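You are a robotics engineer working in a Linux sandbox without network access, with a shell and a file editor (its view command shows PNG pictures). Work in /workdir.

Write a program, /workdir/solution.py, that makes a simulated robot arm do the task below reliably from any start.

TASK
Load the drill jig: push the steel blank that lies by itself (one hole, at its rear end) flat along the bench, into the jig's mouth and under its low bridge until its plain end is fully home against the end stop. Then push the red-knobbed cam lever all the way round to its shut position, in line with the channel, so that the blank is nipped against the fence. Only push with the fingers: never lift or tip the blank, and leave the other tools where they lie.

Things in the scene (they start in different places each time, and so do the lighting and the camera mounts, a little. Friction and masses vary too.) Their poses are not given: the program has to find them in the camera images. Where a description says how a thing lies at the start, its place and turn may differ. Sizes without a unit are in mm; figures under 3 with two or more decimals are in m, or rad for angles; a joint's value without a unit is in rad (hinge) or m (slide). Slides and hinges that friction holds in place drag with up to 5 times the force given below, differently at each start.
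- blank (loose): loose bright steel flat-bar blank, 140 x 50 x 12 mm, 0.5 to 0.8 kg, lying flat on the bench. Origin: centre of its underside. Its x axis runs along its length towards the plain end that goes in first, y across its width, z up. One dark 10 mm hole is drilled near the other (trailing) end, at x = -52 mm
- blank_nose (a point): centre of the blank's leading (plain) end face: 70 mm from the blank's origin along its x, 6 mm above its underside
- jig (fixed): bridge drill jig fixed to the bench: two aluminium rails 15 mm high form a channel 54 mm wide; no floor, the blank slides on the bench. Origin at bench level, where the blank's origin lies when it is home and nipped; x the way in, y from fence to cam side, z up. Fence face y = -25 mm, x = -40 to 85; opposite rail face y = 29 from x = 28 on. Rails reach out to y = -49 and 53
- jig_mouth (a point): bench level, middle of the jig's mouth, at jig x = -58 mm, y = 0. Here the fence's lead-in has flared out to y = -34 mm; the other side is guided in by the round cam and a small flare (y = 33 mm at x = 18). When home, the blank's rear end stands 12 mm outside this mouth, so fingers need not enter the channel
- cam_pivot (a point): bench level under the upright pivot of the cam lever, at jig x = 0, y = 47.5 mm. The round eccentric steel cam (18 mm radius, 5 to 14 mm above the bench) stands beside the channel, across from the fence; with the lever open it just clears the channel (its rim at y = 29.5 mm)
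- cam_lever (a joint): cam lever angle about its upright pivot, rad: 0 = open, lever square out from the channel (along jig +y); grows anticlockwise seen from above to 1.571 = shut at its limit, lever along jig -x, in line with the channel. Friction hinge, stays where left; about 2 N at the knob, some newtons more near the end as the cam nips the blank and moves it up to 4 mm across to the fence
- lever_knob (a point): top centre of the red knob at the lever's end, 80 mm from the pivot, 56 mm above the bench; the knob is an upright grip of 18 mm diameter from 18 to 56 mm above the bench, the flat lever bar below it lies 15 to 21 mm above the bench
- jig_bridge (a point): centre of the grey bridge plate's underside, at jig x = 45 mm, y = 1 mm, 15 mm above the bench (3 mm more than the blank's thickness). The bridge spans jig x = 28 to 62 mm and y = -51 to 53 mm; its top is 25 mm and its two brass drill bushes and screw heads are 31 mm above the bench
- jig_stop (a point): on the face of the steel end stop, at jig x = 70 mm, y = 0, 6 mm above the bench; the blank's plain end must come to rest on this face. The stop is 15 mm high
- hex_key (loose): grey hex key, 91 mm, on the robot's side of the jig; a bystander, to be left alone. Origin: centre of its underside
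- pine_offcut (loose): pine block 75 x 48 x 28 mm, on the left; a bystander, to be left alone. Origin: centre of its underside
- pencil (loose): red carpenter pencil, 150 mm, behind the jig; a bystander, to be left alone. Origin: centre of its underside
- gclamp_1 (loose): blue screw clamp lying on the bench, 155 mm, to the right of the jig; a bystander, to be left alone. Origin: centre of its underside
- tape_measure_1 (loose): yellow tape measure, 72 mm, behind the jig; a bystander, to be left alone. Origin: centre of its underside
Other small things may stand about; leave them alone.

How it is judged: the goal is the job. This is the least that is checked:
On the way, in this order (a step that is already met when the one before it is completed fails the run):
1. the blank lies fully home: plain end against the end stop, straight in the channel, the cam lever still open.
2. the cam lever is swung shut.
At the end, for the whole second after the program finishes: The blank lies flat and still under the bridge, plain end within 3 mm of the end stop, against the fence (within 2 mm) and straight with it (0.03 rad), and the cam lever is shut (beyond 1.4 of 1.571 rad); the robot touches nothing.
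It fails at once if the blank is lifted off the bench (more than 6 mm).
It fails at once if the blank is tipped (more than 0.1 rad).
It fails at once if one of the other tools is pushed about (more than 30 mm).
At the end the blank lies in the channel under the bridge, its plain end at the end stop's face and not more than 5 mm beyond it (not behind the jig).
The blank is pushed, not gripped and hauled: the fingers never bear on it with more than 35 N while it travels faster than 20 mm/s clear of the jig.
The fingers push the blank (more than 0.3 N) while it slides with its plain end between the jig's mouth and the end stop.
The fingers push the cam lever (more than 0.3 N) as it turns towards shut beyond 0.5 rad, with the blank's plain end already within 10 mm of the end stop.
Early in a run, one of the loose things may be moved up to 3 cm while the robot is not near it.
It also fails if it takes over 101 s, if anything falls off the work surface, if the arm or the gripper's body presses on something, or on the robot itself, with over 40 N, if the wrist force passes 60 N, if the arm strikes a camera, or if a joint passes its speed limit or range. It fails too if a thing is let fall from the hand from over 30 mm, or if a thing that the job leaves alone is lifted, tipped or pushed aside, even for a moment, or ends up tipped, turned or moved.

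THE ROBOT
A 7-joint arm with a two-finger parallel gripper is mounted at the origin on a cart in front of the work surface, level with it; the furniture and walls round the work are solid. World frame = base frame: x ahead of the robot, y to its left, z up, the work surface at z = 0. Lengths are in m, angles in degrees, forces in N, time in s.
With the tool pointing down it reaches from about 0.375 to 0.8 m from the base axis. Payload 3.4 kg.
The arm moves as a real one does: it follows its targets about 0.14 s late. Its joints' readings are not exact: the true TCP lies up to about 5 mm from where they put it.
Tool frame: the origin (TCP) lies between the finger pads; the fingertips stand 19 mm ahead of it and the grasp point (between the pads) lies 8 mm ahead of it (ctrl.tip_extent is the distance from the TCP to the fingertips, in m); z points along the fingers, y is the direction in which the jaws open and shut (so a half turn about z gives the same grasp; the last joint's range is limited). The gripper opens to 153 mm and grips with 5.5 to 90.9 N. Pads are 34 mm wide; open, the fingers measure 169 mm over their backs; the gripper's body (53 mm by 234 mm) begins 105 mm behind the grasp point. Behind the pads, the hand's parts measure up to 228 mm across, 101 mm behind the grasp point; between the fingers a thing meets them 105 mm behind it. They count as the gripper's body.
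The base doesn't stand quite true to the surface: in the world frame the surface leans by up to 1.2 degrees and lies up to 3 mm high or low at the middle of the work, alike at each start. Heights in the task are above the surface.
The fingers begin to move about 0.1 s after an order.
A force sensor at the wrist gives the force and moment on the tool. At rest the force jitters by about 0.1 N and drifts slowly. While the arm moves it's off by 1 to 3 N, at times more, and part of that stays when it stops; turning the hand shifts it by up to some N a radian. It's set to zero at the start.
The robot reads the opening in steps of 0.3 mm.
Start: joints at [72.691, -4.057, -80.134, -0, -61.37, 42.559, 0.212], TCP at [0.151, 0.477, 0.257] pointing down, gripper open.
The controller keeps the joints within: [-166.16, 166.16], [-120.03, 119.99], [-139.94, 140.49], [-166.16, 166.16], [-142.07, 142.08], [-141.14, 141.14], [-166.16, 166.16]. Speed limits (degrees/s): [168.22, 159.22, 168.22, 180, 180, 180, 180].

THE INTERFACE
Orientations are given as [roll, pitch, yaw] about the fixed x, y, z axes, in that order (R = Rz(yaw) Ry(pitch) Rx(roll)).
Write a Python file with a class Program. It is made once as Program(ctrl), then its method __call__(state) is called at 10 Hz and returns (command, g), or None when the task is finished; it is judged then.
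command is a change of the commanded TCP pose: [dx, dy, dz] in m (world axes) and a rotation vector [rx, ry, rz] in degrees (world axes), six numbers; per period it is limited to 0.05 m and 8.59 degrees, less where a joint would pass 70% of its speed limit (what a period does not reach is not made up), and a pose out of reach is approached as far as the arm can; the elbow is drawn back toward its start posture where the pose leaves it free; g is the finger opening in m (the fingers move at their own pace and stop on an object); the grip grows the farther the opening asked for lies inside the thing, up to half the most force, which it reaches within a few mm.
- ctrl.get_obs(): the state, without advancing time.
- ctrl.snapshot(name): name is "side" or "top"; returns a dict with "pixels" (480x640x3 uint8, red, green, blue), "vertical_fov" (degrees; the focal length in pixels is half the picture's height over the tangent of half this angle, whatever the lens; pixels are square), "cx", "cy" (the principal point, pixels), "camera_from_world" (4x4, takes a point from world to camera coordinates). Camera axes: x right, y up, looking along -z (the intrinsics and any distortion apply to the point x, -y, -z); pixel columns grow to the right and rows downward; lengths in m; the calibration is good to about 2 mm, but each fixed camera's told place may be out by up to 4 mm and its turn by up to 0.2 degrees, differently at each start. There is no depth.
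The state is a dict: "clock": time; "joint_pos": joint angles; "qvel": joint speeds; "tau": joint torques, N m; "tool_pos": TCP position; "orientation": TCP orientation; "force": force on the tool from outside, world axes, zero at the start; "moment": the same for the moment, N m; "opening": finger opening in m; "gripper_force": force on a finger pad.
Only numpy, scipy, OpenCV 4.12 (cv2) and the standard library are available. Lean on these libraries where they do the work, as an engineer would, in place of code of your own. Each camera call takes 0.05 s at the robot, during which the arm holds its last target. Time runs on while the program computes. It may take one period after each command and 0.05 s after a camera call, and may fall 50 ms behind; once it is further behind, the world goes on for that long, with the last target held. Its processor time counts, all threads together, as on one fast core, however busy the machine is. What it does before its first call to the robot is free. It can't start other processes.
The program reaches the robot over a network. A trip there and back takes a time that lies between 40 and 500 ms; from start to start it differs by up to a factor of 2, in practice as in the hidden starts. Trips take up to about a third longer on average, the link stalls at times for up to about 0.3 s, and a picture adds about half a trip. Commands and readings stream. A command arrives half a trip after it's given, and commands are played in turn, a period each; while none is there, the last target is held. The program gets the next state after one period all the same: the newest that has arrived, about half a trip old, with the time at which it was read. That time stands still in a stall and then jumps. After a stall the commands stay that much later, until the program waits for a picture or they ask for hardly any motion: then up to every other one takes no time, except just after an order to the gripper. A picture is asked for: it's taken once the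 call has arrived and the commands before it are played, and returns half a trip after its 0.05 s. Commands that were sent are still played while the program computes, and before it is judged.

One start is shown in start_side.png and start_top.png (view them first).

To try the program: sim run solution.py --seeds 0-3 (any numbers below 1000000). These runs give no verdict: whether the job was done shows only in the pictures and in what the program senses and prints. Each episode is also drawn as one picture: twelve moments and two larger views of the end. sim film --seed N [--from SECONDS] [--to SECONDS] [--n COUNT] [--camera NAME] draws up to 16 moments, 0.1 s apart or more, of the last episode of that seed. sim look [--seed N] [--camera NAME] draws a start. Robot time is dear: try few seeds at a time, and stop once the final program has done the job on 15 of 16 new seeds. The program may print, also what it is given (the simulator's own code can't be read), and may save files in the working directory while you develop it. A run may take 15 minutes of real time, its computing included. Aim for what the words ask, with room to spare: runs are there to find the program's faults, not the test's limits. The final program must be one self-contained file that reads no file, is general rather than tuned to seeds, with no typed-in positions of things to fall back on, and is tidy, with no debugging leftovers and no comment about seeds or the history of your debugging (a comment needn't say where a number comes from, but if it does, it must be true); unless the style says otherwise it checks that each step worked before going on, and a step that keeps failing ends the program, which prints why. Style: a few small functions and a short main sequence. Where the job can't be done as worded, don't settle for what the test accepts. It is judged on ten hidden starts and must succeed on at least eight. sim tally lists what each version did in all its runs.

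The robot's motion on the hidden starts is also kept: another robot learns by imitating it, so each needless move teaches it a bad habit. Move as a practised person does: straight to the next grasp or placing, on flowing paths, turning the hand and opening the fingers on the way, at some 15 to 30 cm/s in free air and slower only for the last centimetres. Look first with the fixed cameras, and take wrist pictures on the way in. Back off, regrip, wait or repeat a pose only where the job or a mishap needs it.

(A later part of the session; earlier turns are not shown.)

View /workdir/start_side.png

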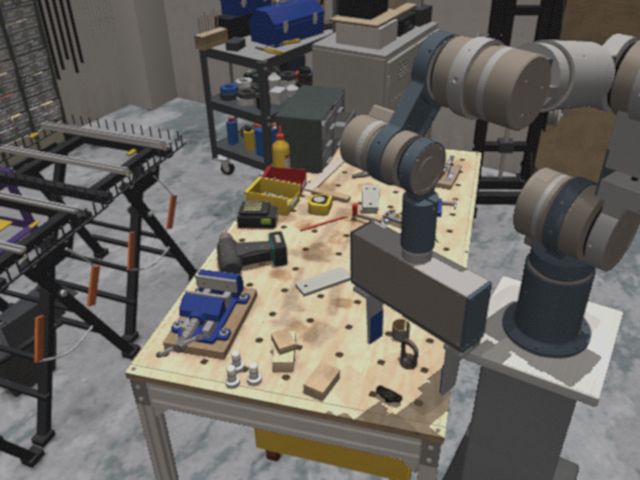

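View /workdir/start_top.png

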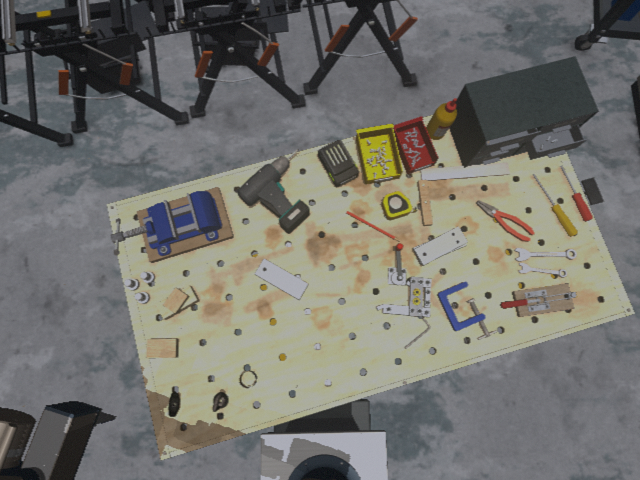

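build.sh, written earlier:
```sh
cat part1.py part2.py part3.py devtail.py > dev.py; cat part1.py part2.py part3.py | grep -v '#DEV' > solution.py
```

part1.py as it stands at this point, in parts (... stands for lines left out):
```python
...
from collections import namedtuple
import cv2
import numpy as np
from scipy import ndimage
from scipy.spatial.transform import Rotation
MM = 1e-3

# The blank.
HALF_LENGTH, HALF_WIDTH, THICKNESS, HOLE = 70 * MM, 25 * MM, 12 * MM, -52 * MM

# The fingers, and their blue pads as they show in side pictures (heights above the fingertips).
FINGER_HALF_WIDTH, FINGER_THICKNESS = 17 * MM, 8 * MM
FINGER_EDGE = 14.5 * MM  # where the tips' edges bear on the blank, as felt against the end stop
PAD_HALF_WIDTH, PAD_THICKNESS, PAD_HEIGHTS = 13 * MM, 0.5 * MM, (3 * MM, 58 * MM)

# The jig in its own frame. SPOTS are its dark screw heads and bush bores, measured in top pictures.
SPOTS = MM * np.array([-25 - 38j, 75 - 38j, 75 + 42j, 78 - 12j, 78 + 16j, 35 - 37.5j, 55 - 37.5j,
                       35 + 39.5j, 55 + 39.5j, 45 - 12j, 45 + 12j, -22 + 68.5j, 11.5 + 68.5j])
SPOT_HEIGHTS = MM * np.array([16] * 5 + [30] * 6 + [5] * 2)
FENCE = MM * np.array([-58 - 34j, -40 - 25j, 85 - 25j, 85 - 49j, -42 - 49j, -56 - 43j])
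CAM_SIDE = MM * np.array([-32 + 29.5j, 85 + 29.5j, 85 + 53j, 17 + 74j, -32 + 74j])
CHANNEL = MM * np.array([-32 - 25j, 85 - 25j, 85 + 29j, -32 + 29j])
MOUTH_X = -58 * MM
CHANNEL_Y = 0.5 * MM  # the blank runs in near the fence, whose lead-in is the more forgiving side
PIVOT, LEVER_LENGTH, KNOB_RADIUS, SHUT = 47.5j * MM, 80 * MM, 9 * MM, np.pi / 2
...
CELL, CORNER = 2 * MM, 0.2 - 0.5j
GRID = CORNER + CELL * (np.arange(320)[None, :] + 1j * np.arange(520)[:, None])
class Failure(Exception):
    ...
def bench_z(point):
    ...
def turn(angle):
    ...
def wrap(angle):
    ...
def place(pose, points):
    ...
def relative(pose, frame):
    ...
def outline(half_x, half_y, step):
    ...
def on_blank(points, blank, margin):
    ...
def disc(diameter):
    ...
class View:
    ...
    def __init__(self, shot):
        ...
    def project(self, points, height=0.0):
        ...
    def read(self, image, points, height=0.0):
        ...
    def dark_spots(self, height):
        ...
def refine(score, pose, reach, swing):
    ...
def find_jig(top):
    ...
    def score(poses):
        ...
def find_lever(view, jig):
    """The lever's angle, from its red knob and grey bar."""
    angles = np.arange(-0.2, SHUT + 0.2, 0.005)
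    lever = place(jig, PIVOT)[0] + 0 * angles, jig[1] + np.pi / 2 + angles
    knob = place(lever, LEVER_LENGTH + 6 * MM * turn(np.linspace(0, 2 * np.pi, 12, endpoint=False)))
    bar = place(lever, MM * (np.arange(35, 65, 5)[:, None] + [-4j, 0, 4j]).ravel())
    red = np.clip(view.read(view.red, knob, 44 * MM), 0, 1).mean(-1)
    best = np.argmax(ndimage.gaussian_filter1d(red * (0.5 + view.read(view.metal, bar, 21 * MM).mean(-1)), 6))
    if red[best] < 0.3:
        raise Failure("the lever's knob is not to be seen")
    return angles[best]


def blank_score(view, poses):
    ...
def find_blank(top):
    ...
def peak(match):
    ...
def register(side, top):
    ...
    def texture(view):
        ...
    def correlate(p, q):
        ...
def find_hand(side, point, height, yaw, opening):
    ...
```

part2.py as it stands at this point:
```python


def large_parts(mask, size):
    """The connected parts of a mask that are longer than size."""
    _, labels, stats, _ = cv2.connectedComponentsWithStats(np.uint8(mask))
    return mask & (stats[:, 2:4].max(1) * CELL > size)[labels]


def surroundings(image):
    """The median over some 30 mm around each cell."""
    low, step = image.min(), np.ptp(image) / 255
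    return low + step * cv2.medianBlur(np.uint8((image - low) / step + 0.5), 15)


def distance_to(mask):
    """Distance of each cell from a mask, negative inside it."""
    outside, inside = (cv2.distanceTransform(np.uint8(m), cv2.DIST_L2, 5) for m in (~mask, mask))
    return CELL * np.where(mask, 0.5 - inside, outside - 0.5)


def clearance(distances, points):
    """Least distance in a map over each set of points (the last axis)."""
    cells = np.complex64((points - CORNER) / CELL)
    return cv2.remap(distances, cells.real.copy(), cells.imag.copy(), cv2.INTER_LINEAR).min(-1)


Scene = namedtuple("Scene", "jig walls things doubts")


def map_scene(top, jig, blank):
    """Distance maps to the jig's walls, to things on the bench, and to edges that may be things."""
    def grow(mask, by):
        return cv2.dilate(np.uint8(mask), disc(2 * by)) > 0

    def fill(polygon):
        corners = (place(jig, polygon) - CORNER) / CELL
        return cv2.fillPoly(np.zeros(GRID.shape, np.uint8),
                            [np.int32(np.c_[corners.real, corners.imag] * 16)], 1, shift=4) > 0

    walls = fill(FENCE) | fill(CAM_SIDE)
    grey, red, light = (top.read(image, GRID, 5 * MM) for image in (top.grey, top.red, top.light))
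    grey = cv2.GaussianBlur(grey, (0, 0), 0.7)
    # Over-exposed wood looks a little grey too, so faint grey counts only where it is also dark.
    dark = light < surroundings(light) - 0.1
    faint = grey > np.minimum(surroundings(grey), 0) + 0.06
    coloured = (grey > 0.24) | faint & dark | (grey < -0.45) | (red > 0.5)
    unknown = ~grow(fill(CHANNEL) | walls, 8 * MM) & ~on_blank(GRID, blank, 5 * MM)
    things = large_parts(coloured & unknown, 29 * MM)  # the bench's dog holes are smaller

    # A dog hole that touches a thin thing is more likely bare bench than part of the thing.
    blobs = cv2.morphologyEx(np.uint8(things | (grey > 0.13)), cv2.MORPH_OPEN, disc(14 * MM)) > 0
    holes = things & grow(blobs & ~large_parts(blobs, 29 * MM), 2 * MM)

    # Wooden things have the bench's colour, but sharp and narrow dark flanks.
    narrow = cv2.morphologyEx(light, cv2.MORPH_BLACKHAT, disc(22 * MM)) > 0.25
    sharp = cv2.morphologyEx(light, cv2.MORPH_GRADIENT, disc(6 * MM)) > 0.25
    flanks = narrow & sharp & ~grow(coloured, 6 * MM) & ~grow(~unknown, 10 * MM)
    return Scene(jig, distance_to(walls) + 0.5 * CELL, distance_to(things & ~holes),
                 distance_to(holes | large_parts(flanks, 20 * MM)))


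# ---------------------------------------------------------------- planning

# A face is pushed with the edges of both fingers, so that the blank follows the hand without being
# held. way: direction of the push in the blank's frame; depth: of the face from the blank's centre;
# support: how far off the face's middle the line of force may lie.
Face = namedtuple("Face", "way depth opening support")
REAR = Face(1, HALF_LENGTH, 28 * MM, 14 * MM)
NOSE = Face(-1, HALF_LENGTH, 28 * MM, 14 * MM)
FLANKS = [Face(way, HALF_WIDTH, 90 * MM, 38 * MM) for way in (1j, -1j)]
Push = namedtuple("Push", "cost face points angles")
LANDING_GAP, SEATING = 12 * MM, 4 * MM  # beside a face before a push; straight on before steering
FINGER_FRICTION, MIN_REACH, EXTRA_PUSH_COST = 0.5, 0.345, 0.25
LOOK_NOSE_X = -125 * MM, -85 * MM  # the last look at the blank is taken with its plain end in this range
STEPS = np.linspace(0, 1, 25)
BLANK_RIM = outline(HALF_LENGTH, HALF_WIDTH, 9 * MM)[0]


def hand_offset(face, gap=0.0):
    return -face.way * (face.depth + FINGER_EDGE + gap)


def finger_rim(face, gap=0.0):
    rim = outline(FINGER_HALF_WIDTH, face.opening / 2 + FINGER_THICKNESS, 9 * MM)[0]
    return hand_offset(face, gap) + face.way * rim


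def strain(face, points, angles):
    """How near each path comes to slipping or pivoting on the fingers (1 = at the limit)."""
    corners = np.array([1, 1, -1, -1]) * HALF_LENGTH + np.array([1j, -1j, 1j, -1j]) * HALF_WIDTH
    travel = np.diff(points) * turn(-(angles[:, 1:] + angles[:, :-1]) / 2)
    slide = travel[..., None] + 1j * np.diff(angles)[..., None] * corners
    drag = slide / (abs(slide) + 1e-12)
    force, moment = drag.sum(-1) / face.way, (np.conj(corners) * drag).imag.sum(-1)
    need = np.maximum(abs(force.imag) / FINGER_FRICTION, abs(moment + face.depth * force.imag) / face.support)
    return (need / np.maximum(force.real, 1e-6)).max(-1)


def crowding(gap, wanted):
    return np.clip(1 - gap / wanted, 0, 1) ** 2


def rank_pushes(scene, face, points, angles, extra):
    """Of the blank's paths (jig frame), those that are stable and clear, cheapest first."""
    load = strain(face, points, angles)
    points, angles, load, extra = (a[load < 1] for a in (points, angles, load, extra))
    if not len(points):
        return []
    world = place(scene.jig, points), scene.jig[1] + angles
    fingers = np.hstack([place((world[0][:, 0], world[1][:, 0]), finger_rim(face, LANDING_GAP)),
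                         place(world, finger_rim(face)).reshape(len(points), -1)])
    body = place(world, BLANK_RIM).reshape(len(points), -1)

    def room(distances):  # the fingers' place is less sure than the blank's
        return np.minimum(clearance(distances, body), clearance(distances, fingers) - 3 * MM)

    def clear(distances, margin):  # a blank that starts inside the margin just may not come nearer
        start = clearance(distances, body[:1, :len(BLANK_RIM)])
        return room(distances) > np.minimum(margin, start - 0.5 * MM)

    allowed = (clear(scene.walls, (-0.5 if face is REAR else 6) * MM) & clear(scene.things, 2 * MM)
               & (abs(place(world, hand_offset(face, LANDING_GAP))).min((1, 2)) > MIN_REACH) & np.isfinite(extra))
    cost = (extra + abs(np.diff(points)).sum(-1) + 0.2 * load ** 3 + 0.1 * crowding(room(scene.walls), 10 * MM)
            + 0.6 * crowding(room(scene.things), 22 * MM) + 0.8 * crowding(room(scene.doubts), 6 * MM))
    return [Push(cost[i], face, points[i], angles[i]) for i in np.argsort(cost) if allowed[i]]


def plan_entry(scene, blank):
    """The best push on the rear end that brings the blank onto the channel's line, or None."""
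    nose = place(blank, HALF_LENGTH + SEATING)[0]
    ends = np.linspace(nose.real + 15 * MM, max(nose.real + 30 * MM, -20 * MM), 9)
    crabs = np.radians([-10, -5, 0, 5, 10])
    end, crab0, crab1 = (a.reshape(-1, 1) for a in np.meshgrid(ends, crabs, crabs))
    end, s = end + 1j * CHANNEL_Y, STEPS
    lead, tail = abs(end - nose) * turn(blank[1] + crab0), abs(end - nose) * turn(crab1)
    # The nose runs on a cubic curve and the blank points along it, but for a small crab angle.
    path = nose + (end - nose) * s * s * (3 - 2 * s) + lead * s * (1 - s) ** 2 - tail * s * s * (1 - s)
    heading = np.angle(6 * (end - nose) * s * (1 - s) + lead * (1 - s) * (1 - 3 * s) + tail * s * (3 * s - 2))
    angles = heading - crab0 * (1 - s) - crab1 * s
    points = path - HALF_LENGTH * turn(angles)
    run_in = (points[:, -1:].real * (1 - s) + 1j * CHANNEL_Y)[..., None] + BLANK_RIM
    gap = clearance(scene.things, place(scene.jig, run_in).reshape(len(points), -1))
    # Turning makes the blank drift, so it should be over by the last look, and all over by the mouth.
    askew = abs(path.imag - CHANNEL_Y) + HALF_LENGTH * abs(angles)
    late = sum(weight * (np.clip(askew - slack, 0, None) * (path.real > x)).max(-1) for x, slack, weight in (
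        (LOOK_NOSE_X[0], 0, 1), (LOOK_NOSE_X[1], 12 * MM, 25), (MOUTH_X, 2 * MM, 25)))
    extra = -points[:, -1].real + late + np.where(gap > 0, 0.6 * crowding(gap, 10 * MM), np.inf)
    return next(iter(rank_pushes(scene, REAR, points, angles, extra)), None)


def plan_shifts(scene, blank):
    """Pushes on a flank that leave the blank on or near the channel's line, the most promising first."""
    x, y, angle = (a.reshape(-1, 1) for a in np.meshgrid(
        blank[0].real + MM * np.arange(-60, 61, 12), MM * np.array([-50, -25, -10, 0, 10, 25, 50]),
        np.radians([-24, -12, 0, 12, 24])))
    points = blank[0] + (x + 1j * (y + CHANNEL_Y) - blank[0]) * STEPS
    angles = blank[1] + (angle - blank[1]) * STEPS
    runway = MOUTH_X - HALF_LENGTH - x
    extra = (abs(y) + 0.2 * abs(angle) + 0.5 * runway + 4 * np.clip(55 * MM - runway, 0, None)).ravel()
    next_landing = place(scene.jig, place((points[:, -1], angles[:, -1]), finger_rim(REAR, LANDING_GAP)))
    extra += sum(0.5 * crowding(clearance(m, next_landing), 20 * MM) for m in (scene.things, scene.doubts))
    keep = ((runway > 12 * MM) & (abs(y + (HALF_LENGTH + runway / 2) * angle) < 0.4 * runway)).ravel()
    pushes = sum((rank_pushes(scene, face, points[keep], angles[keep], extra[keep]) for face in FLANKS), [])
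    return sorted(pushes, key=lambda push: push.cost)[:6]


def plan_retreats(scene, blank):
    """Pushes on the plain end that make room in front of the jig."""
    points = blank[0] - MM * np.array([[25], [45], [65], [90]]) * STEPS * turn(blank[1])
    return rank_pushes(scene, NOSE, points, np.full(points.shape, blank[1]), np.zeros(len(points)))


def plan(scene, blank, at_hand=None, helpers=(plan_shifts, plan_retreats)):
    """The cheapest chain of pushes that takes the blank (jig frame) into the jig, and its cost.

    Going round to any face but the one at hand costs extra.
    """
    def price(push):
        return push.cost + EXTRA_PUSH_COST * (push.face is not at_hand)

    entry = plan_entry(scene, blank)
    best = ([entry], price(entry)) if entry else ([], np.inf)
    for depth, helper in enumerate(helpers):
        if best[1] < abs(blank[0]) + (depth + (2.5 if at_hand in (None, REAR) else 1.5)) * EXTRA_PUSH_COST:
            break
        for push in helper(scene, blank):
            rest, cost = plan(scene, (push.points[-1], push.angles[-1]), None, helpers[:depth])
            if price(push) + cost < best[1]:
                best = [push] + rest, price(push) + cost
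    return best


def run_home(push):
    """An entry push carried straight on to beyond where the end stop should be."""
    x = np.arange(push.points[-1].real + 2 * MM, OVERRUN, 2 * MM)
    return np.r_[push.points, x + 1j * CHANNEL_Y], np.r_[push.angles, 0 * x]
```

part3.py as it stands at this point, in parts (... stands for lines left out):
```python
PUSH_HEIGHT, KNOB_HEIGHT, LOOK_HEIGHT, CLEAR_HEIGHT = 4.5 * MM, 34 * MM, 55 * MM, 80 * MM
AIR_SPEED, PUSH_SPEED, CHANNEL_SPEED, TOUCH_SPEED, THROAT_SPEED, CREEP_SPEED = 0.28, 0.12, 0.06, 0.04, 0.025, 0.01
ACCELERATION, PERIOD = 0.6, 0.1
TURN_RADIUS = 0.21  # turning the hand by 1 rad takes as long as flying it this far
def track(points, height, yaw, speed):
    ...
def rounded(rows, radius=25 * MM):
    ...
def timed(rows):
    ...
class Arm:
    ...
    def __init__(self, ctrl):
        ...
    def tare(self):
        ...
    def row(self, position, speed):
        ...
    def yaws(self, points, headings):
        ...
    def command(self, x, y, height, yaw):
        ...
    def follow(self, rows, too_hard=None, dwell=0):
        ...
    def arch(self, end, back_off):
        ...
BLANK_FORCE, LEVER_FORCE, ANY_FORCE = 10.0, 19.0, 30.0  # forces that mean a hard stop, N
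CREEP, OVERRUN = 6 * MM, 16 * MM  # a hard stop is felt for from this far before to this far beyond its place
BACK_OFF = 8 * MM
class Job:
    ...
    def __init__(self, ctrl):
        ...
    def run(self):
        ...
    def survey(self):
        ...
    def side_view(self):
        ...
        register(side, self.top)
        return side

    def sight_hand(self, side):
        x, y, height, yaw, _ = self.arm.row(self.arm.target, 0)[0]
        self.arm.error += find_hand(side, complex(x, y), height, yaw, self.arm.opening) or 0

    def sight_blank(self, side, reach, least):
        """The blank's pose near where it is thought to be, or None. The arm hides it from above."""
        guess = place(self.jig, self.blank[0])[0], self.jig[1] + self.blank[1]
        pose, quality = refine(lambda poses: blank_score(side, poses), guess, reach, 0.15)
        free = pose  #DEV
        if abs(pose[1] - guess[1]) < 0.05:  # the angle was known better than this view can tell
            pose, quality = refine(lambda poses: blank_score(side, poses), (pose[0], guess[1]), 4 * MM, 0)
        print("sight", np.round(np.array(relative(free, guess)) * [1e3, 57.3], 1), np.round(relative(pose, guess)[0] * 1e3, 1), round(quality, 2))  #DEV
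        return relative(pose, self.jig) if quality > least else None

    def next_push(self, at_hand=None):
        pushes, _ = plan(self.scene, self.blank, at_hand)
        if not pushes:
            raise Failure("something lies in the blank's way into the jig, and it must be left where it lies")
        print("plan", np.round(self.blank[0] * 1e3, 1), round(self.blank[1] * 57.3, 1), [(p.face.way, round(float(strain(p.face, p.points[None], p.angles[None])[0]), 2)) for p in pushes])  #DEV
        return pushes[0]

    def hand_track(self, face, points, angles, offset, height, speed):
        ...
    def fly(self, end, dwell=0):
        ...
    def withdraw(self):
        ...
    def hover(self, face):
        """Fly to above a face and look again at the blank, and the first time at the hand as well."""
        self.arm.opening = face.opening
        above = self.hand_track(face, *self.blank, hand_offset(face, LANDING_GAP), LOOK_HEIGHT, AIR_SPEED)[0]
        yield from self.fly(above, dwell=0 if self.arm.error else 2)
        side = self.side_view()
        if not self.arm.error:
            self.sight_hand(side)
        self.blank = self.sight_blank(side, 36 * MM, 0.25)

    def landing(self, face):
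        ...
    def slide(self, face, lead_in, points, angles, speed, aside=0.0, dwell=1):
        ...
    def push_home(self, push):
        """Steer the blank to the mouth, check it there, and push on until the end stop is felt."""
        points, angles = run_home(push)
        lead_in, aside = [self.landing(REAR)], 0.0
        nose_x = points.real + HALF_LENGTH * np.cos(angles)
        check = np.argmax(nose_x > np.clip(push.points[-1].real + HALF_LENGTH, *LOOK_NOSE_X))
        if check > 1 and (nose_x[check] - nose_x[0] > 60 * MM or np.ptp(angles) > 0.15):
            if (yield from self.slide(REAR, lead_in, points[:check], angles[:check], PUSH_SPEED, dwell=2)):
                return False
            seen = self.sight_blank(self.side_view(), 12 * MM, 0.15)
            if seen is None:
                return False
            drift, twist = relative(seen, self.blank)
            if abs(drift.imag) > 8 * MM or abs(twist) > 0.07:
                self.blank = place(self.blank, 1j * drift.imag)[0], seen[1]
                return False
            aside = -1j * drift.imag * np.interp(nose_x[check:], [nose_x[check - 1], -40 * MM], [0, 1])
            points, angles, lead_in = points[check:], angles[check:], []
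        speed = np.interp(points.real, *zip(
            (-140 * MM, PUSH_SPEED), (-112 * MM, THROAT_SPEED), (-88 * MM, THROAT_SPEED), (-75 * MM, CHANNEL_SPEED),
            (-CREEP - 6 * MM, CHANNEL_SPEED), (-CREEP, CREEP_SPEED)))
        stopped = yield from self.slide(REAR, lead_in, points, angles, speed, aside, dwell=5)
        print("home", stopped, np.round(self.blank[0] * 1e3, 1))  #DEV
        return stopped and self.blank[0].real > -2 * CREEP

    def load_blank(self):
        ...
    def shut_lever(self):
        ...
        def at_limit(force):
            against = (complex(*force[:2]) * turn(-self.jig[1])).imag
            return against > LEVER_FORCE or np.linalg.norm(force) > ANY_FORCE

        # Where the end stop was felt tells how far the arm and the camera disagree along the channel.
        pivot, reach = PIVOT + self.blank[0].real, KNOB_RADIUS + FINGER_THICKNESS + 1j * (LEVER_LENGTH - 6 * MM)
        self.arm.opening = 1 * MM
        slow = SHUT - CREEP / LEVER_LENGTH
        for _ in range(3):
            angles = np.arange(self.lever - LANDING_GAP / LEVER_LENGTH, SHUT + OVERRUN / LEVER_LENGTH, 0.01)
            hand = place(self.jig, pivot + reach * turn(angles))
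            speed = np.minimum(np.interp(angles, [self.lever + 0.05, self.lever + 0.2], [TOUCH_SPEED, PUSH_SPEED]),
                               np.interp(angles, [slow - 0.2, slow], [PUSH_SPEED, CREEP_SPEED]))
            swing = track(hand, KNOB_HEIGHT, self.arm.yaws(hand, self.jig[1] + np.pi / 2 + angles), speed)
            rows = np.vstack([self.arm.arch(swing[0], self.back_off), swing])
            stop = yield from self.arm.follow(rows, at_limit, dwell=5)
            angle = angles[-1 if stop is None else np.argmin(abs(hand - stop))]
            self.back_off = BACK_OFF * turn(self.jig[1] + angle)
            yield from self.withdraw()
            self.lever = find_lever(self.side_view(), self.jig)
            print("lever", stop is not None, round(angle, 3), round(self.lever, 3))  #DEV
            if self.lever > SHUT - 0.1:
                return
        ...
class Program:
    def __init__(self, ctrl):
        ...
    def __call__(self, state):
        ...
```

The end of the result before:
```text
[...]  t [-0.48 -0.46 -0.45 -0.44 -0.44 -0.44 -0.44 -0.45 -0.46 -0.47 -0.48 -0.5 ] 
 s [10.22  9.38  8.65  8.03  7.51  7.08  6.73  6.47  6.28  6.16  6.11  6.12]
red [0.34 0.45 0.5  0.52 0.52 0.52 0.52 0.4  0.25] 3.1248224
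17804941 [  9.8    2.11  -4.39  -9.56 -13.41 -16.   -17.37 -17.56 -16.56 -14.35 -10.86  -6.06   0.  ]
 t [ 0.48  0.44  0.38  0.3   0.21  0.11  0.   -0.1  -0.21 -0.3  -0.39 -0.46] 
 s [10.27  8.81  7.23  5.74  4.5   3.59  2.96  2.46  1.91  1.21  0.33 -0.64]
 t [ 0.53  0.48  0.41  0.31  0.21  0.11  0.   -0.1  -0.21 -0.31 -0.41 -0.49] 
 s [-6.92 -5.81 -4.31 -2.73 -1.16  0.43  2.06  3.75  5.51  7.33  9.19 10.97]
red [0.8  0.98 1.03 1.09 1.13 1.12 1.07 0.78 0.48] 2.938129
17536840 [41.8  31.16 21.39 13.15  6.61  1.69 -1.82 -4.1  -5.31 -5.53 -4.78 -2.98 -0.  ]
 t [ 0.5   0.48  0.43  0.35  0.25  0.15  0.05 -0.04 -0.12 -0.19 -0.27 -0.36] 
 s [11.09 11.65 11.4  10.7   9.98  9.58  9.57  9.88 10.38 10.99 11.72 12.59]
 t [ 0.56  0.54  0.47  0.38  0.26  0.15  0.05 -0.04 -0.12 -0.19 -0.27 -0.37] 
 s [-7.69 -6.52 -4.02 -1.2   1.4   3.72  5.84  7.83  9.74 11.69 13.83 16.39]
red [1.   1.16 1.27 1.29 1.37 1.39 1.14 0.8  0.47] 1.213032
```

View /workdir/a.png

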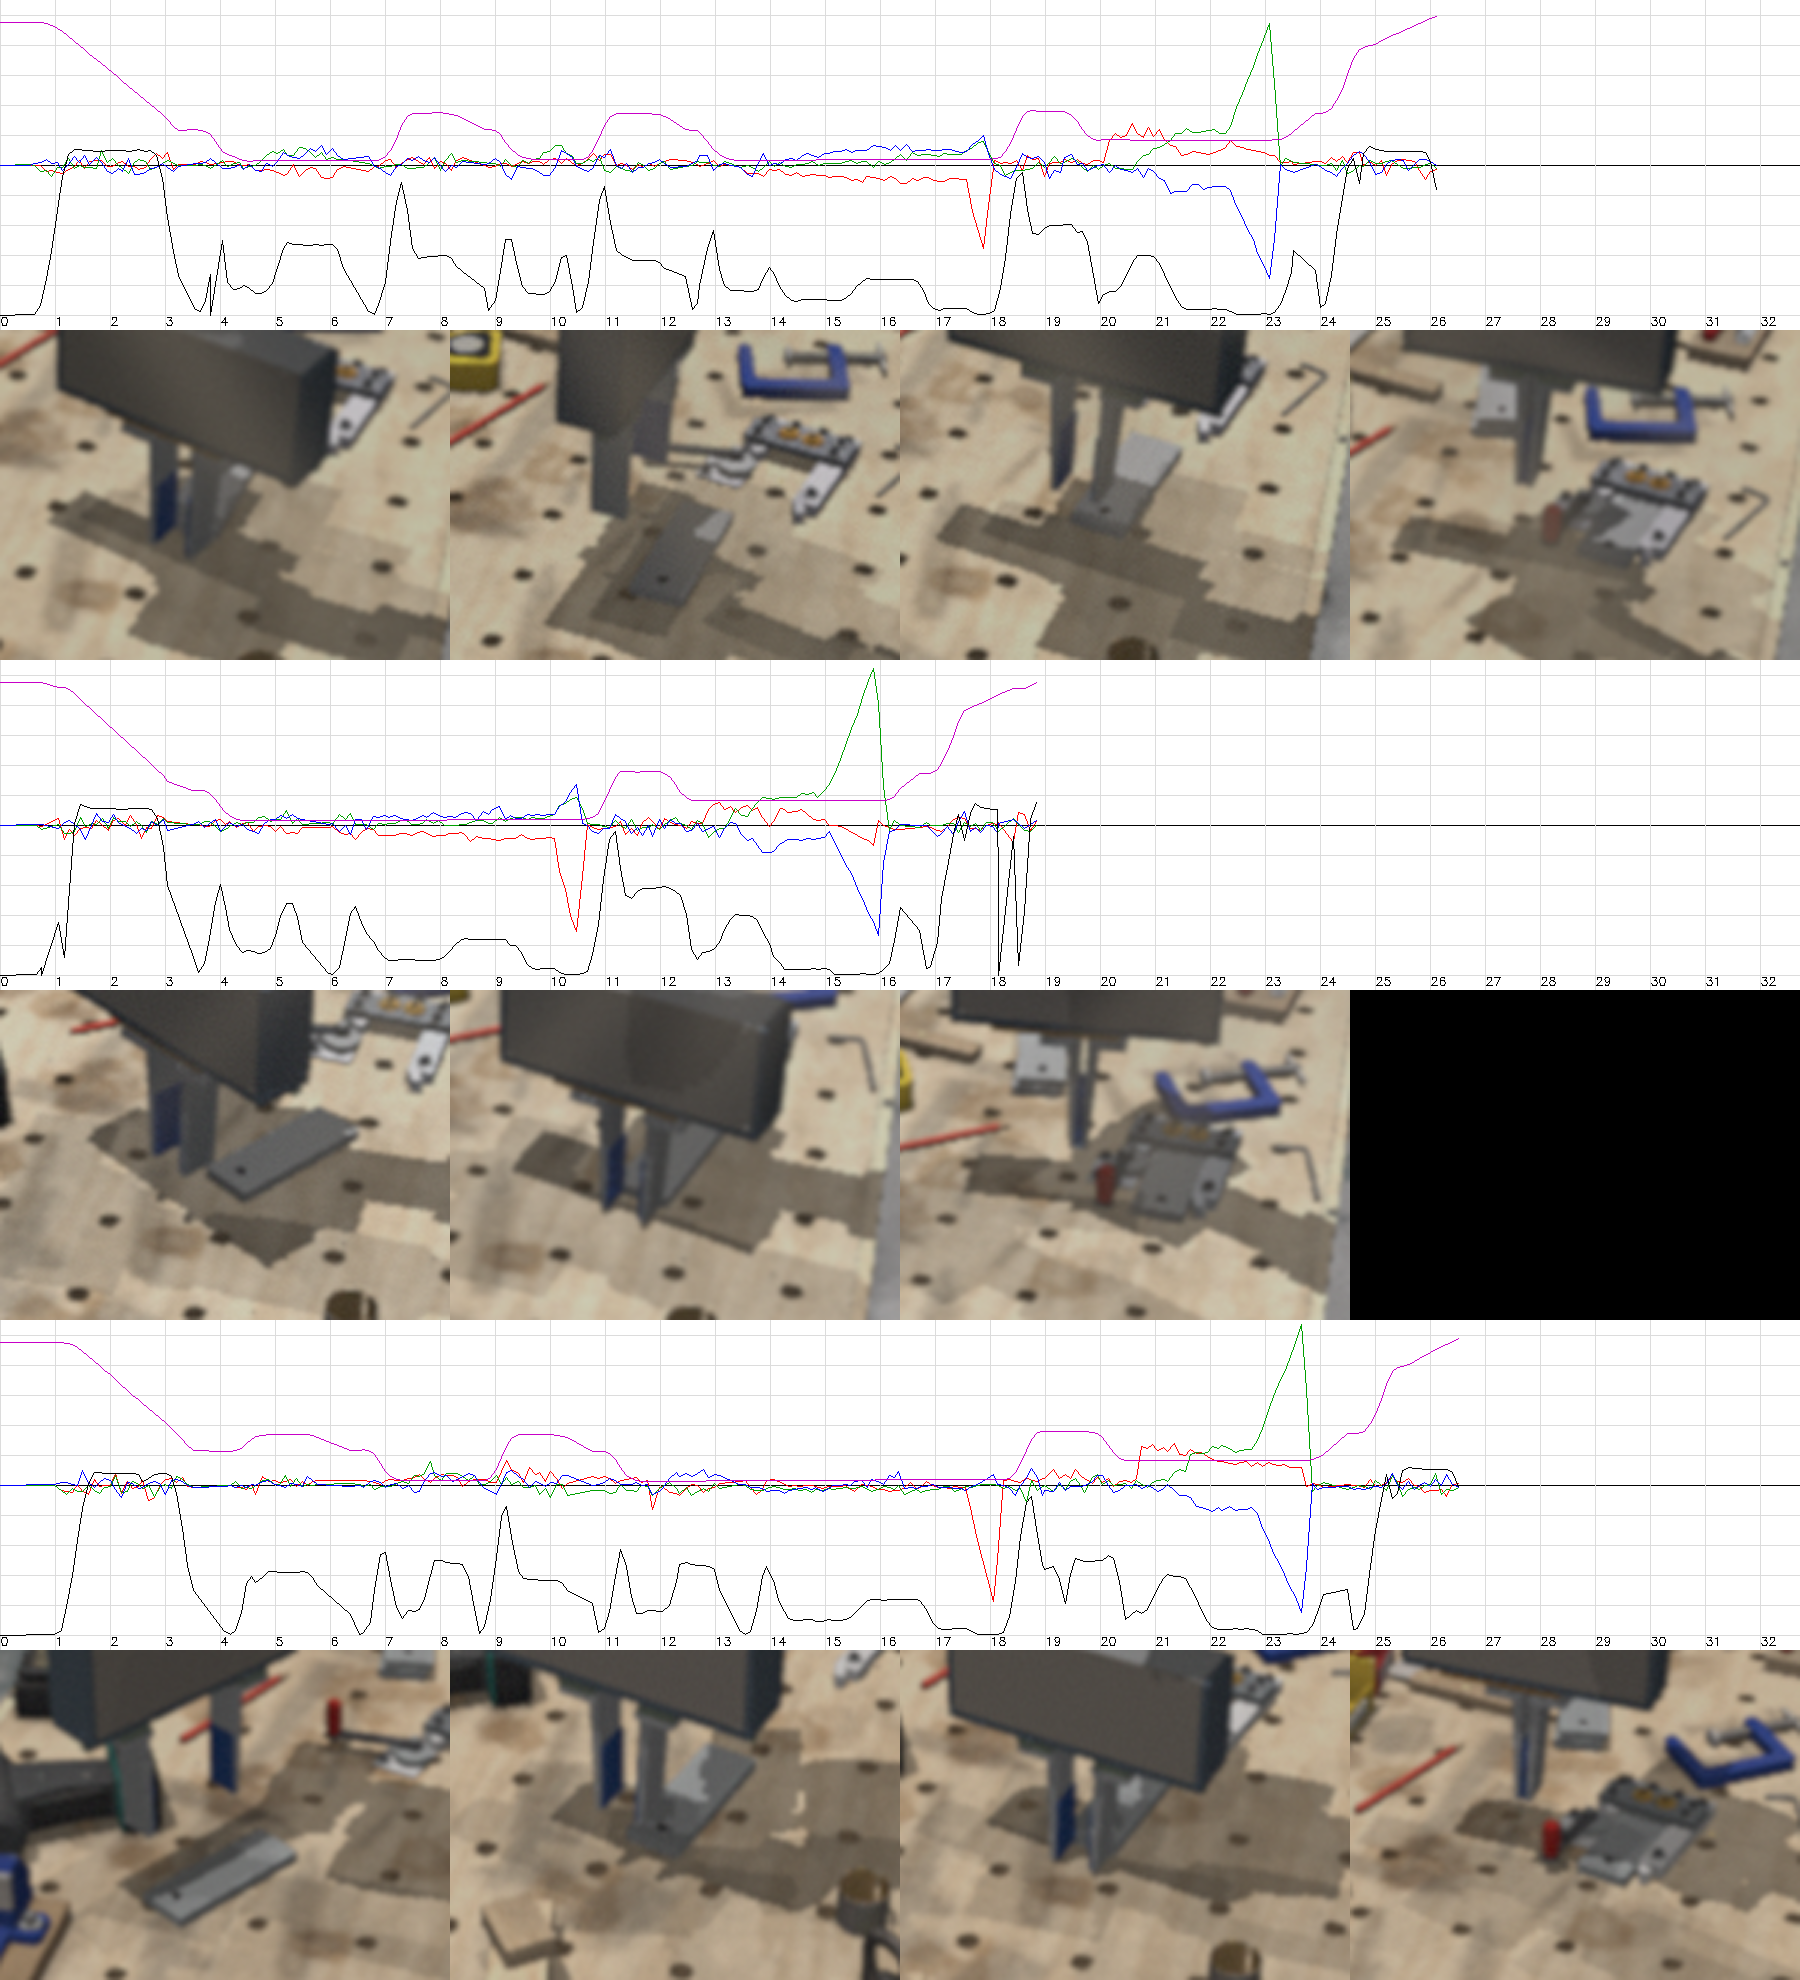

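```bash
cd /workdir; python3 - <<'E'
s=open('part1.py').read()
s=s.replace("FINGER_EDGE = 14.5 * MM  # where the tips' edges bear on the blank, as felt against the end stop","FINGER_EDGE = 15.5 * MM  # from the hand's axis to where the fingertips' edges bear on the blank")
s=s.replace("red[best] < 0.3","red[best] < 0.22")
open('part1.py','w').write(s)
s=open('part2.py').read()
s=s.replace("HALF_LENGTH, 28 * MM, 14 * MM","HALF_LENGTH, 34 * MM, 14 * MM")
a=s.index("    corners = np.array([1, 1");b=s.index("def crowding")
s=s[:a]+'''    # The blank may bear on the bench at its corners or further in; a path has to suit both.
    feet = np.array([1, 0.85])[:, None, None, None] * (
        HALF_LENGTH * np.array([1, 1, -1, -1]) + HALF_WIDTH * np.array([1j, -1j, 1j, -1j]))
    travel = np.diff(points) * turn(-(angles[:, 1:] + angles[:, :-1]) / 2)
    slide = (travel[..., None] + 1j * np.diff(angles)[..., None] * feet)[:, :, [0, 6, 12, 18, -1]]
    drag = slide / (abs(slide) + 1e-12)
    force, moment = drag.sum(-1) / face.way, (np.conj(feet) * drag).imag.sum(-1)
    need = np.maximum(abs(force.imag) / FINGER_FRICTION, abs(moment + face.depth * force.imag) / face.support)
    return (need / np.maximum(force.real, 1e-6)).max((0, 2))


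'''+s[b:]
a=s.index("    fingers = np.hstack([place((world");b=s.index("def plan_entry")
s=s[:a]+'''    swept = np.hstack([place(world, np.r_[BLANK_RIM, finger_rim(face)]).reshape(len(points), -1),
                       place((world[0][:, 0], world[1][:, 0]), finger_rim(face, LANDING_GAP))])
    walls, things, doubts = clearance((scene.walls, scene.things, scene.doubts), swept)
    # A blank that starts inside a margin just may not come any nearer.
    near_walls, near_things = clearance((scene.walls, scene.things), swept[:1, :len(BLANK_RIM)]) - 0.5 * MM
    allowed = ((walls > np.minimum(near_walls, (-0.5 if face is REAR else 6) * MM))
               & (things > np.minimum(near_things, 2 * MM)) & np.isfinite(extra)
               & (abs(place(world, hand_offset(face, LANDING_GAP))).min((1, 2)) > MIN_REACH))
    cost = (extra + abs(np.diff(points)).sum(-1) + 0.2 * load ** 3 + 0.1 * crowding(walls, 10 * MM)
            + 0.6 * crowding(things, 22 * MM) + 0.8 * crowding(doubts, 9 * MM))
    return [Push(cost[i], face, points[i], angles[i]) for i in np.argsort(cost) if allowed[i]]


'''+s[b:]
a=s.index("def clearance");b=s.index("Scene =")
s=s[:a]+'''def clearance(maps, points):
    """For each distance map, the least distance over each row of points."""
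    cells = np.complex64((points - CORNER) * (1 / CELL)).view(np.float32).reshape(*points.shape, 2)
    return np.array([cv2.remap(m, cells, None, cv2.INTER_LINEAR).min(-1) for m in maps])


'''+s[b:]
s=s.replace("gap = clearance(scene.things, place","gap, = clearance([scene.things], place")
s=s.replace("extra += sum(0.5 * crowding(clearance(m, next_landing), 20 * MM) for m in (scene.things, scene.doubts))","extra += 0.5 * crowding(clearance((scene.things, scene.doubts), next_landing), 20 * MM).sum(0)")
s=s.replace("""    run_in = (points[:, -1:].real * (1 - s) + 1j * CHANNEL_Y)[..., None] + BLANK_RIM
    gap, = clearance([scene.things], place(scene.jig, run_in).reshape(len(points), -1))
""","""    # From the curve's end the lane into the jig has to be free.
    lane = np.arange(0, 0.7, CELL)
    rims = (1j * CHANNEL_Y - lane)[:, None] + BLANK_RIM
    gap = np.interp(-points[:, -1].real, lane, np.minimum.accumulate(clearance([scene.things], place(scene.jig, rims))[0]))
""")
s=s.replace("crabs = np.radians([-10, -5, 0, 5, 10])","crabs = np.radians([-10, -7, -3.5, 0, 3.5, 7, 10])")
s=s.replace("""    travel = np.diff(points) * turn(-(angles[:, 1:] + angles[:, :-1]) / 2)
    slide = (travel[..., None] + 1j * np.diff(angles)[..., None] * feet)[:, :, [0, 6, 12, 18, -1]]
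""","""    i = np.linspace(0, len(STEPS) - 2, 7).astype(int)
    travel = np.diff(points)[:, i] * turn(-(angles[:, i] + angles[:, i + 1]) / 2)
    slide = travel[..., None] + 1j * np.diff(angles)[:, i, None] * feet
""")
open('part2.py','w').write(s)
s=open('part3.py').read()
s=s.replace("""            self.lever = find_lever(self.side_view(), self.jig)
            print("lever", stop is not None, round(angle, 3), round(self.lever, 3))  #DEV
            if self.lever > SHUT - 0.1:
""","""            print("lever", stop is not None, round(angle, 3))  #DEV
            if stop is not None and abs(angle - SHUT) < 0.07:
                return
            self.lever = find_lever(self.side_view(), self.jig)
            if self.lever > SHUT - 0.05:
""")
a=s.index("    def sight_blank");b=s.index("    def next_push")
s=s[:a]+'''    def sight_blank(self, side, held):
        """The blank's pose near where it is thought to be, or None. The arm hides it from above.

        Fingers that are pushing it hide its rear end, but then only its place sideways is in doubt.
        """
        def score(poses):
            return blank_score(side, poses) - 20 * held * abs(relative(poses, guess)[0].real)

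        guess = place(self.jig, self.blank[0])[0], self.jig[1] + self.blank[1]
        pose, quality = refine(score, guess, (20 if held else 36) * MM, 0.15)
        free = pose  #DEV
        if abs(pose[1] - guess[1]) < 0.05:  # the angle was known better than this view can tell
            pose, quality = refine(score, (pose[0], guess[1]), 4 * MM, 0)
        print("sight", np.round(np.array(relative(free, guess)) * [1e3, 57.3], 1), np.round(relative(pose, guess)[0] * 1e3, 1), round(quality, 2))  #DEV
        return relative(pose, self.jig) if quality > (0.12 if held else 0.22) else None

'''+s[b:]
s=s.replace("self.sight_blank(self.side_view(), 12 * MM, 0.15)","self.sight_blank(self.side_view(), held=True)").replace("self.sight_blank(side, 36 * MM, 0.25)","self.sight_blank(side, held=False)")
s=s.replace("place(self.blank, 1j * drift.imag)[0], seen[1]","seen").replace("abs(twist) > 0.07","abs(twist) > 0.06")
open('part3.py','w').write(s)
E
sh build.sh; python3 t3.py s | cut -c1-130
cat > t8.py <<'E'
exec(open('dev.py').read())
# replay the held-blank fit on logged gate pictures
import glob
for f in sorted(glob.glob('logs/17[5-9]*.pkl')):
    log,P,j=pickle.load(open(f,'rb'));v=View(P[0][1])
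    for n,p,st in P:
        if n!='side':continue
        i=[a for a,l in enumerate(log) if l[0] is st][0];pos,yaw=log[i-1][1:]
        if pos[2]>.035: continue
        s=View(p);register(s,v);pt=complex(*pos[:2]);e=find_hand(s,pt,.0045,yaw,.028) or 0
        J=Job.__new__(Job);J.jig=j;J.blank=relative((pt+e+.0855*turn(yaw),yaw),j);print(f,end=' ');J.sight_blank(s,True)
E
python3 t8.py | grep -v ^hand
```

```text
0 ( -181.2,  -84.0,  -8.3) [(1j, 0.29, -111), (1, 0.0, -65)] 0.6 0.07 0.37
1 ( -321.0,   26.0, -26.6) [(1, 0.83, -74)] 0.38 0.07 0.01
2 ( -376.7,  -25.6, -17.2) [(1, 0.76, -53)] 0.39 0.06 0.01
3 ( -422.6,   12.0,  33.4) [(1, 0.86, -60)] 0.44 0.06 0.00
4 ( -106.3,  -92.0,  -7.9) [(-1, 0.0, -125), (1j, 0.3, -113), (1, 0.0, -66)] 0.99 0.07 0.25
5 ( -417.3,   73.7, -25.3) [((-0-1j), 0.12, -359), (1, 0.33, -224)] 0.85 0.06 0.18
6 ( -254.7,   41.1,  -7.6) [(1, 0.79, -56)] 0.38 0.06 0.01
7 ( -219.0,   48.4,  22.3) [((-0-1j), 0.6, -136), (1, 0.0, -93)] 0.61 0.06 0.06
100 ( -291.2,   52.8,  17.4) [] inf 0.06 0.48
101 ( -259.9,  -76.1,  10.8) [(1j, 0.38, -189), (1, 0.0, -114)] 0.64 0.06 0.10
102 ( -180.6,  -74.0,  12.4) [(1j, 0.32, -122), (1, 0.0, -72)] 0.61 0.08 0.10
103 ( -197.0,   67.5, -29.7) [((-0-1j), 0.57, -138), (1, 0.44, -58)] 0.73 0.07 0.06
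104 ( -315.6,  -32.0,  23.5) [(1, 0.67, -73)] 0.35 0.06 0.01
105 ( -261.3,  -37.6,  11.0) [(1, 0.52, -58)] 0.3 0.05 0.01
106 ( -284.6,   24.6,   9.0) [((-0-1j), 0.36, -214), (1, 0.0, -63)] 0.61 0.06 0.07
107 ( -279.7,    0.1,   4.2) [(1, 0.33, -84)] 0.26 0.06 0.02
108 ( -293.5,   36.1,  32.2) [((-0-1j), 0.4, -199), (1, 0.34, -101)] 0.7 0.06 0.06
109 ( -385.3,  -63.8,  23.1) [(1, 0.31, -125)] 0.26 0.06 0.02
110 ( -365.7,   79.6,  27.3) [((-0-1j), 0.67, -271), (1, 0.0, -194)] 0.71 0.06 0.11
111 ( -301.8,   94.4,  -2.1) [] inf 0.06 0.79
112 ( -241.2, -102.1,   3.5) [(1j, 0.36, -159), (1, 0.0, -140)] 0.63 0.06 0.12
113 ( -353.1,  134.9,  -3.4) [((-0-1j), 0.3, -271), (1, 0.0, -165)] 0.71 0.07 0.21
114 ( -243.8,   58.4, -32.6) [(1, 0.73, -74)] 0.35 0.08 0.01
115 ( -154.4,  112.6, -21.2) [((-0-1j), 0.43, -108), (1, 0.0, -89)] 0.66 0.07 0.06
116 ( -226.9,   94.9,   1.3) [((-0-1j), 0.25, -144), (1, 0.0, -112)] 0.61 0.07 0.10
117 ( -300.1,  114.2, -23.0) [] inf 0.07 0.77
118 ( -204.0,   -1.8,  19.5) [((-0-1j), 0.63, -122), (1, 0.56, -51)] 0.74 0.07 0.05
119 ( -445.7,    6.4,  11.6) [((-0-1j), 0.42, -351), (1, 0.33, -219)] 0.85 0.07 0.15
120 ( -245.9,  119.6, -38.1) [(1, 0.99, -58)] 0.68 0.07 0.10
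121 ( -329.0,  113.3, -20.0) [(1, 0.86, -76)] 0.42 0.05 0.01
122 ( -326.4,  -38.8,  41.5) [(1, 0.98, -49)] 0.52 0.07 0.00
123 ( -182.7,   37.1,   2.2) [((-0-1j), 0.07, -112), (1, 0.0, -66)] 0.56 0.06 0.06
124 ( -212.7,   62.2,   5.4) [((-0-1j), 0.39, -130), (1, 0.0, -77)] 0.59 0.06 0.08
125 ( -340.3, -123.9,  40.5) [(1, 0.5, -82)] 0.3 0.06 0.01
126 ( -183.6,  111.6,   1.3) [((-0-1j), 0.05, -113), (1, 0.0, -66)] 0.6 0.06 0.07
127 ( -290.8,  181.1,  -4.4) [((-0-1j), 0.29, -208), (1, 0.0, -62)] 0.69 0.06 0.22
128 ( -150.9,   13.5,   6.6) [((-0-1j), 0.44, -80), (1, 0.0, -61)] 0.67 0.06 0.03
129 ( -304.2,  135.8, -29.9) [(1, 0.89, -71)] 0.44 0.06 0.01
130 ( -246.1,   10.3,  -7.2) [] inf 0.06 0.46
131 ( -301.1,  -40.6,  23.3) [(1, 0.53, -69)] 0.29 0.06 0.02
132 ( -158.7,  -68.3,  -8.2) [(1j, 0.29, -88), (1, 0.0, -63)] 0.67 0.06 0.05
133 ( -437.3,  -43.6,  44.3) [(1, 0.82, -63)] 0.41 0.06 0.01
134 ( -269.1,   65.8,   2.7) [((-0-1j), 0.37, -187), (1, 0.0, -112)] 0.62 0.06 0.10
135 ( -216.3,  182.0, -19.5) [((-0-1j), 0.42, -170), (1, 0.0, -102)] 0.79 0.06 0.12
136 ( -369.8,  172.3,  -3.9) [(1, 0.99, -52)] 0.73 0.06 0.15
137 ( -290.5,   73.4,   3.3) [((-0-1j), 0.33, -208), (1, 0.0, -83)] 0.63 0.06 0.11
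138 ( -200.4,   67.7, -33.9) [(1, 0.98, -58)] 0.56 0.06 0.01
139 ( -327.5,  101.1, -15.7) [(1, 0.87, -75)] 0.43 0.06 0.01
140 ( -296.6,  -93.8,  -8.6) [(1j, 0.25, -214), (1, 0.0, -63)] 0.65 0.05 0.13
141 ( -465.3,  -72.1,   9.6) [] inf 0.06 0.94
142 ( -296.5,  127.3, -32.7) [(1, 0.85, -69)] 0.42 0.05 0.01
143 ( -250.2,   82.6,  -7.1) [((-0-1j), 0.25, -180), (1, 0.0, -108)] 0.63 0.06 0.10
144 ( -275.1,   85.0, -16.1) [((-0-1j), 0.28, -217), (1, 0.0, -86)] 0.66 0.06 0.11
145 ( -433.4,   73.7,  39.8) [] inf 0.06 0.37
146 ( -262.1,  -77.6,  23.6) [(1, 0.78, -59)] 0.39 0.07 0.01
147 ( -208.2,  168.3, -12.7) [((-0-1j), 0.45, -138), (1, 0.0, -94)] 0.66 0.06 0.08
logs/17535419.pkl sight [-0. +12.j -2.1 +0.j] (-0+11.1j) 0.24
logs/17535439.pkl sight [-0. -5.7j  1.7+0.j ] -5.6j 0.22
logs/17535454.pkl sight [-0.1-2.1j  1.5+0.j ] (-0.1-1.8j) 0.24
logs/17536840.pkl sight [-0. +0.j -1.9+0.j] (-0+0j) 0.24
logs/17802285.pkl sight [0. -1.9j 2.1+0.j ] -2.7j 0.23
logs/17803268.pkl sight [-0. +5.5j -3.1+0.j ] (-0+5.5j) 0.01
logs/17804100.pkl sight [ 0. +16.8j 14.1 +0.j ] 16.8j 0.19
logs/17804941.pkl sight [-0. -4.9j  0.4+0.j ] (-0-5j) 0.29
```

```bash
cd /workdir; sed -i 's/if abs(pose\[1\] - guess\[1\]) < 0.05:/if abs(pose[1] - guess[1]) < 0.06:/' part3.py; sh build.sh; run(){ for s in $@; do sim run dev.py --seeds $s > o$s.txt & done; wait; for s in $@; do grep -v -E 'printed|1 run|drawn' o$s.txt; done; }; run 120 128 135 112; run 5 133 139 110; sim tally
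```

```text
seed 120: ran (21.04 s, 0.51 s of it while the program computed)
  peaks (forces smoothed over 0.04 s; joint_speed as a share of its limit): {'wrist_N': 31.9, 'joint_speed': 0.39}
    LOG 18032987
    plan (-245.9+118.2j) -37.8 [(1, 1.0)]
    hand (-1.6-6.7j) 0.95
    sight [0.6-0.9j 1.2+0.j ] (0.5-0.6j) 0.47
    plan (-245.8+117.5j) -37.8 [(1, 0.99)]
    sight [-0. +1.9j  1.6+0.j ] 2.4j 0.21
    home True (1.9+0.8j)
    lever True 1.565
    The blank is home and the lever is shut.
    T 17.075
    END hole off (0.7-0.1j) lever 1.575
seed 128: ran (22.82 s, 0.57 s of it while the program computed)
  peaks (forces smoothed over 0.04 s; joint_speed as a share of its limit): {'wrist_N': 32.13, 'joint_speed': 0.47}
    LOG 18034621
    plan (-148.9+13.2j) 6.6 [((-0-1j), 0.47), (1, 0.0)]
    hand (-5.1-2j) 0.97
    sight [ 1.3-0.5j -0.8+0.j ] (0.9-0.3j) 0.56
    plan (-148+12.9j) 6.6 [((-0-1j), 0.49), (1, 0.0)]
    plan (-148+0.5j) 0.0 [(1, 0.0)]
    sight [-2.4+1.2j  0.5+0.j ] (-2.6+1.1j) 0.53
    plan (-150.6+1.6j) 0.0 [(1, 0.37)]
    home True (1.5+0.7j)
    lever True 1.605
    The blank is home and the lever is shut.
    T 19.1833
    END hole off (0.7-0.7j) lever 1.585
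seed 135: ran (25.92 s, 0.77 s of it while the program computed)
  peaks (forces smoothed over 0.04 s; joint_speed as a share of its limit): {'wrist_N': 26.97, 'joint_speed': 0.39}
    LOG 18033684
    plan (-219.4+182.1j) -19.3 [((-0-1j), 0.41), (1, 0.0)]
    hand (-6.2-4.4j) 0.98
    sight [-0.3-0.4j  0.7+0.j ] (-0.5-0.4j) 0.6
    plan (-219.9+181.9j) -19.3 [((-0-1j), 0.41), (1, 0.0)]
    plan (-243.9+0.5j) 0.0 [(1, 0.0)]
    sight [-0.1+1.2j  1.5+0.j ] (-0.5+1.3j) 0.6
    plan (-244.4+1.8j) 0.0 [(1, 0.1)]
    sight [-0. -1.j -0.5+0.j] (-0-1j) 0.38
    home True (0.1+0.4j)
    lever True 1.64
    The blank is home and the lever is shut.
    T 22.3333
    END hole off (-0.4-1.4j) lever 1.595
seed 112: ran (24.86 s, 0.48 s of it while the program computed)
  peaks (forces smoothed over 0.04 s; joint_speed as a share of its limit): {'wrist_N': 33.36, 'joint_speed': 0.47}
    LOG 18034556
    plan (-240.2-103.5j) 4.4 [(1j, 0.39), (1, 0.0)]
    hand (-2.6-0.2j) 0.98
    sight [0.3-0.7j 0.1+0.j ] (0.4-0.6j) 0.52
    plan (-239.7-104.1j) 4.4 [(1j, 0.38), (1, 0.0)]
    plan (-227.7+0.5j) 0.0 [(1, 0.0)]
    sight [0.3+1.8j 0.4+0.j ] (0.4+1.7j) 0.49
    plan (-227.4+2.2j) 0.0 [(1, 0.17)]
    sight [-0. +0.j  0.9+0.j] (-0.1-0.3j) 0.27
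    home True (4.2+0.8j)
    lever True 1.595
    The blank is home and the lever is shut.
    T 20.85
    END hole off (0.6-0.1j) lever 1.59
seed 5: ran (27.66 s, 1.1 s of it while the program computed)
  peaks (forces smoothed over 0.04 s; joint_speed as a share of its limit): {'wrist_N': 34.91, 'joint_speed': 0.45}
    LOG 18107607
    plan (-417.3+73.7j) -25.3 [((-0-1j), 0.12), (1, 0.33)]
    hand (-4.2-5.6j) 0.95
    sight [0.8+0.1j 1.3+0.j ] (0.7-0.2j) 0.59
    plan (-416.8+73.2j) -25.3 [((-0-1j), 0.13), (1, 0.33)]
    plan (-428.8+50.5j) -24.0 [(1, 0.33)]
    sight [-0.6-2.4j -0.3+0.j ] (-0.4-2.3j) 0.62
    plan (-430.1+48.6j) -24.0 [(1, 0.34)]
    sight [ 0.1+2.7j -1.3+0.j ] (-0.1+2.9j) 0.31
    home True (6.9+1.3j)
    lever True 1.6
    The blank is home and the lever is shut.
    T 23.675
    END hole off (1-1j) lever 1.595
seed 133: ran (23.1 s, 0.68 s of it while the program computed)
  peaks (forces smoothed over 0.04 s; joint_speed as a share of its limit): {'wrist_N': 34.12, 'joint_speed': 0.47}
    LOG 18107593
    plan (-438.6-43.1j) 44.3 [(1, 0.82)]
    hand (2.2-3.2j) 0.96
    sight [13.8-12.9j  2.  +0.j ] (13.3-12.9j) 0.51
    plan (-420.1-43.1j) 44.3 [(1, 0.84)]
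    sight [ 0. -4.8j -0.4+0.j ] -4.6j 0.31
    home True (6.3+0.3j)
    lever True 1.57
    The blank is home and the lever is shut.
    T 18.7583
    END hole off (1-1.5j) lever 1.605
seed 139: ran (21.44 s, 0.28 s of it while the program computed)
  peaks (forces smoothed over 0.04 s; joint_speed as a share of its limit): {'wrist_N': 27.37, 'joint_speed': 0.38}
    LOG 18107773
    plan (-327.8+98.4j) -15.2 [(1, 0.86)]
    hand (1-4.4j) 0.97
    sight [-7.5-24.2j  0.8 +0.j ] (-7.3-24.4j) 0.53
    plan (-341.2+76.9j) -15.2 [(1, 0.6)]
    sight [-0. +0.j -0.3+0.j] (-0+0j) 0.32
    home True (1.7+0.3j)
    lever True 1.57
    The blank is home and the lever is shut.
    T 17.2083
    END hole off (0.5-1.6j) lever 1.595
seed 110: ran (26.57 s, 1.1 s of it while the program computed)
  peaks (forces smoothed over 0.04 s; joint_speed as a share of its limit): {'wrist_N': 33.5, 'joint_speed': 0.47}
    LOG 18107590
    plan (-364.5+76.9j) 27.6 [((-0-1j), 0.6), (1, 0.31)]
    hand (-13.4-1.9j) 0.58
    sight [-3.2-0.j  0.1+0.j] (-3.1-0.2j) 0.67
    plan (-367.2+75.2j) 27.6 [((-0-1j), 0.62), (1, 0.31)]
    plan (-343.2-9.5j) 0.0 [(1, 0.31)]
    hand (-6.1-3.1j) 0.97
    sight [5.3-11.2j 0.3 +0.j ] (5.4-11.2j) 0.54
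    plan (-337.7-20.7j) 0.0 [(1, 0.35)]
    sight [-0. -0.2j  0.7+0.j ] (-0-0.4j) 0.31
    home True (1.4+0.6j)
    lever True 1.55
    The blank is home and the lever is shut.
    T 22.575
    END hole off (0.4-0.5j) lever 1.59
version 1, probe.py: 8 runs, on seeds 0-7; peak wrist force 0 N, highest fall 0 mm, largest shift of a thing to be left alone 0 mm
version 2, probe2.py: 2 runs, on seeds 2-3; peak wrist force 50 N, highest fall 0 mm, largest shift of a thing to be left alone 0 mm
version 3, dev.py: 2 runs, on seeds 0-1; peak wrist force 24 N, highest fall 0 mm, largest shift of a thing to be left alone 0 mm
version 4, dev.py: 4 runs, on seeds 4,103,119,136; peak wrist force 60 N, highest fall 0 mm, largest shift of a thing to be left alone 0 mm
version 5, dev.py: 4 runs, on seeds 3,103,122,136; peak wrist force 38 N, highest fall 0 mm, largest shift of a thing to be left alone 0 mm
version 6, dev.py: 4 runs, on seeds 103,106,120,144; peak wrist force 34 N, highest fall 0 mm, largest shift of a thing to be left alone 0 mm
version 7, dev.py: 8 runs, on seeds 5,110,112,120,128,133,135,139; peak wrist force 35 N, highest fall 0 mm, largest shift of a thing to be left alone 0 mm
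The program as it stands hasn't run.
```

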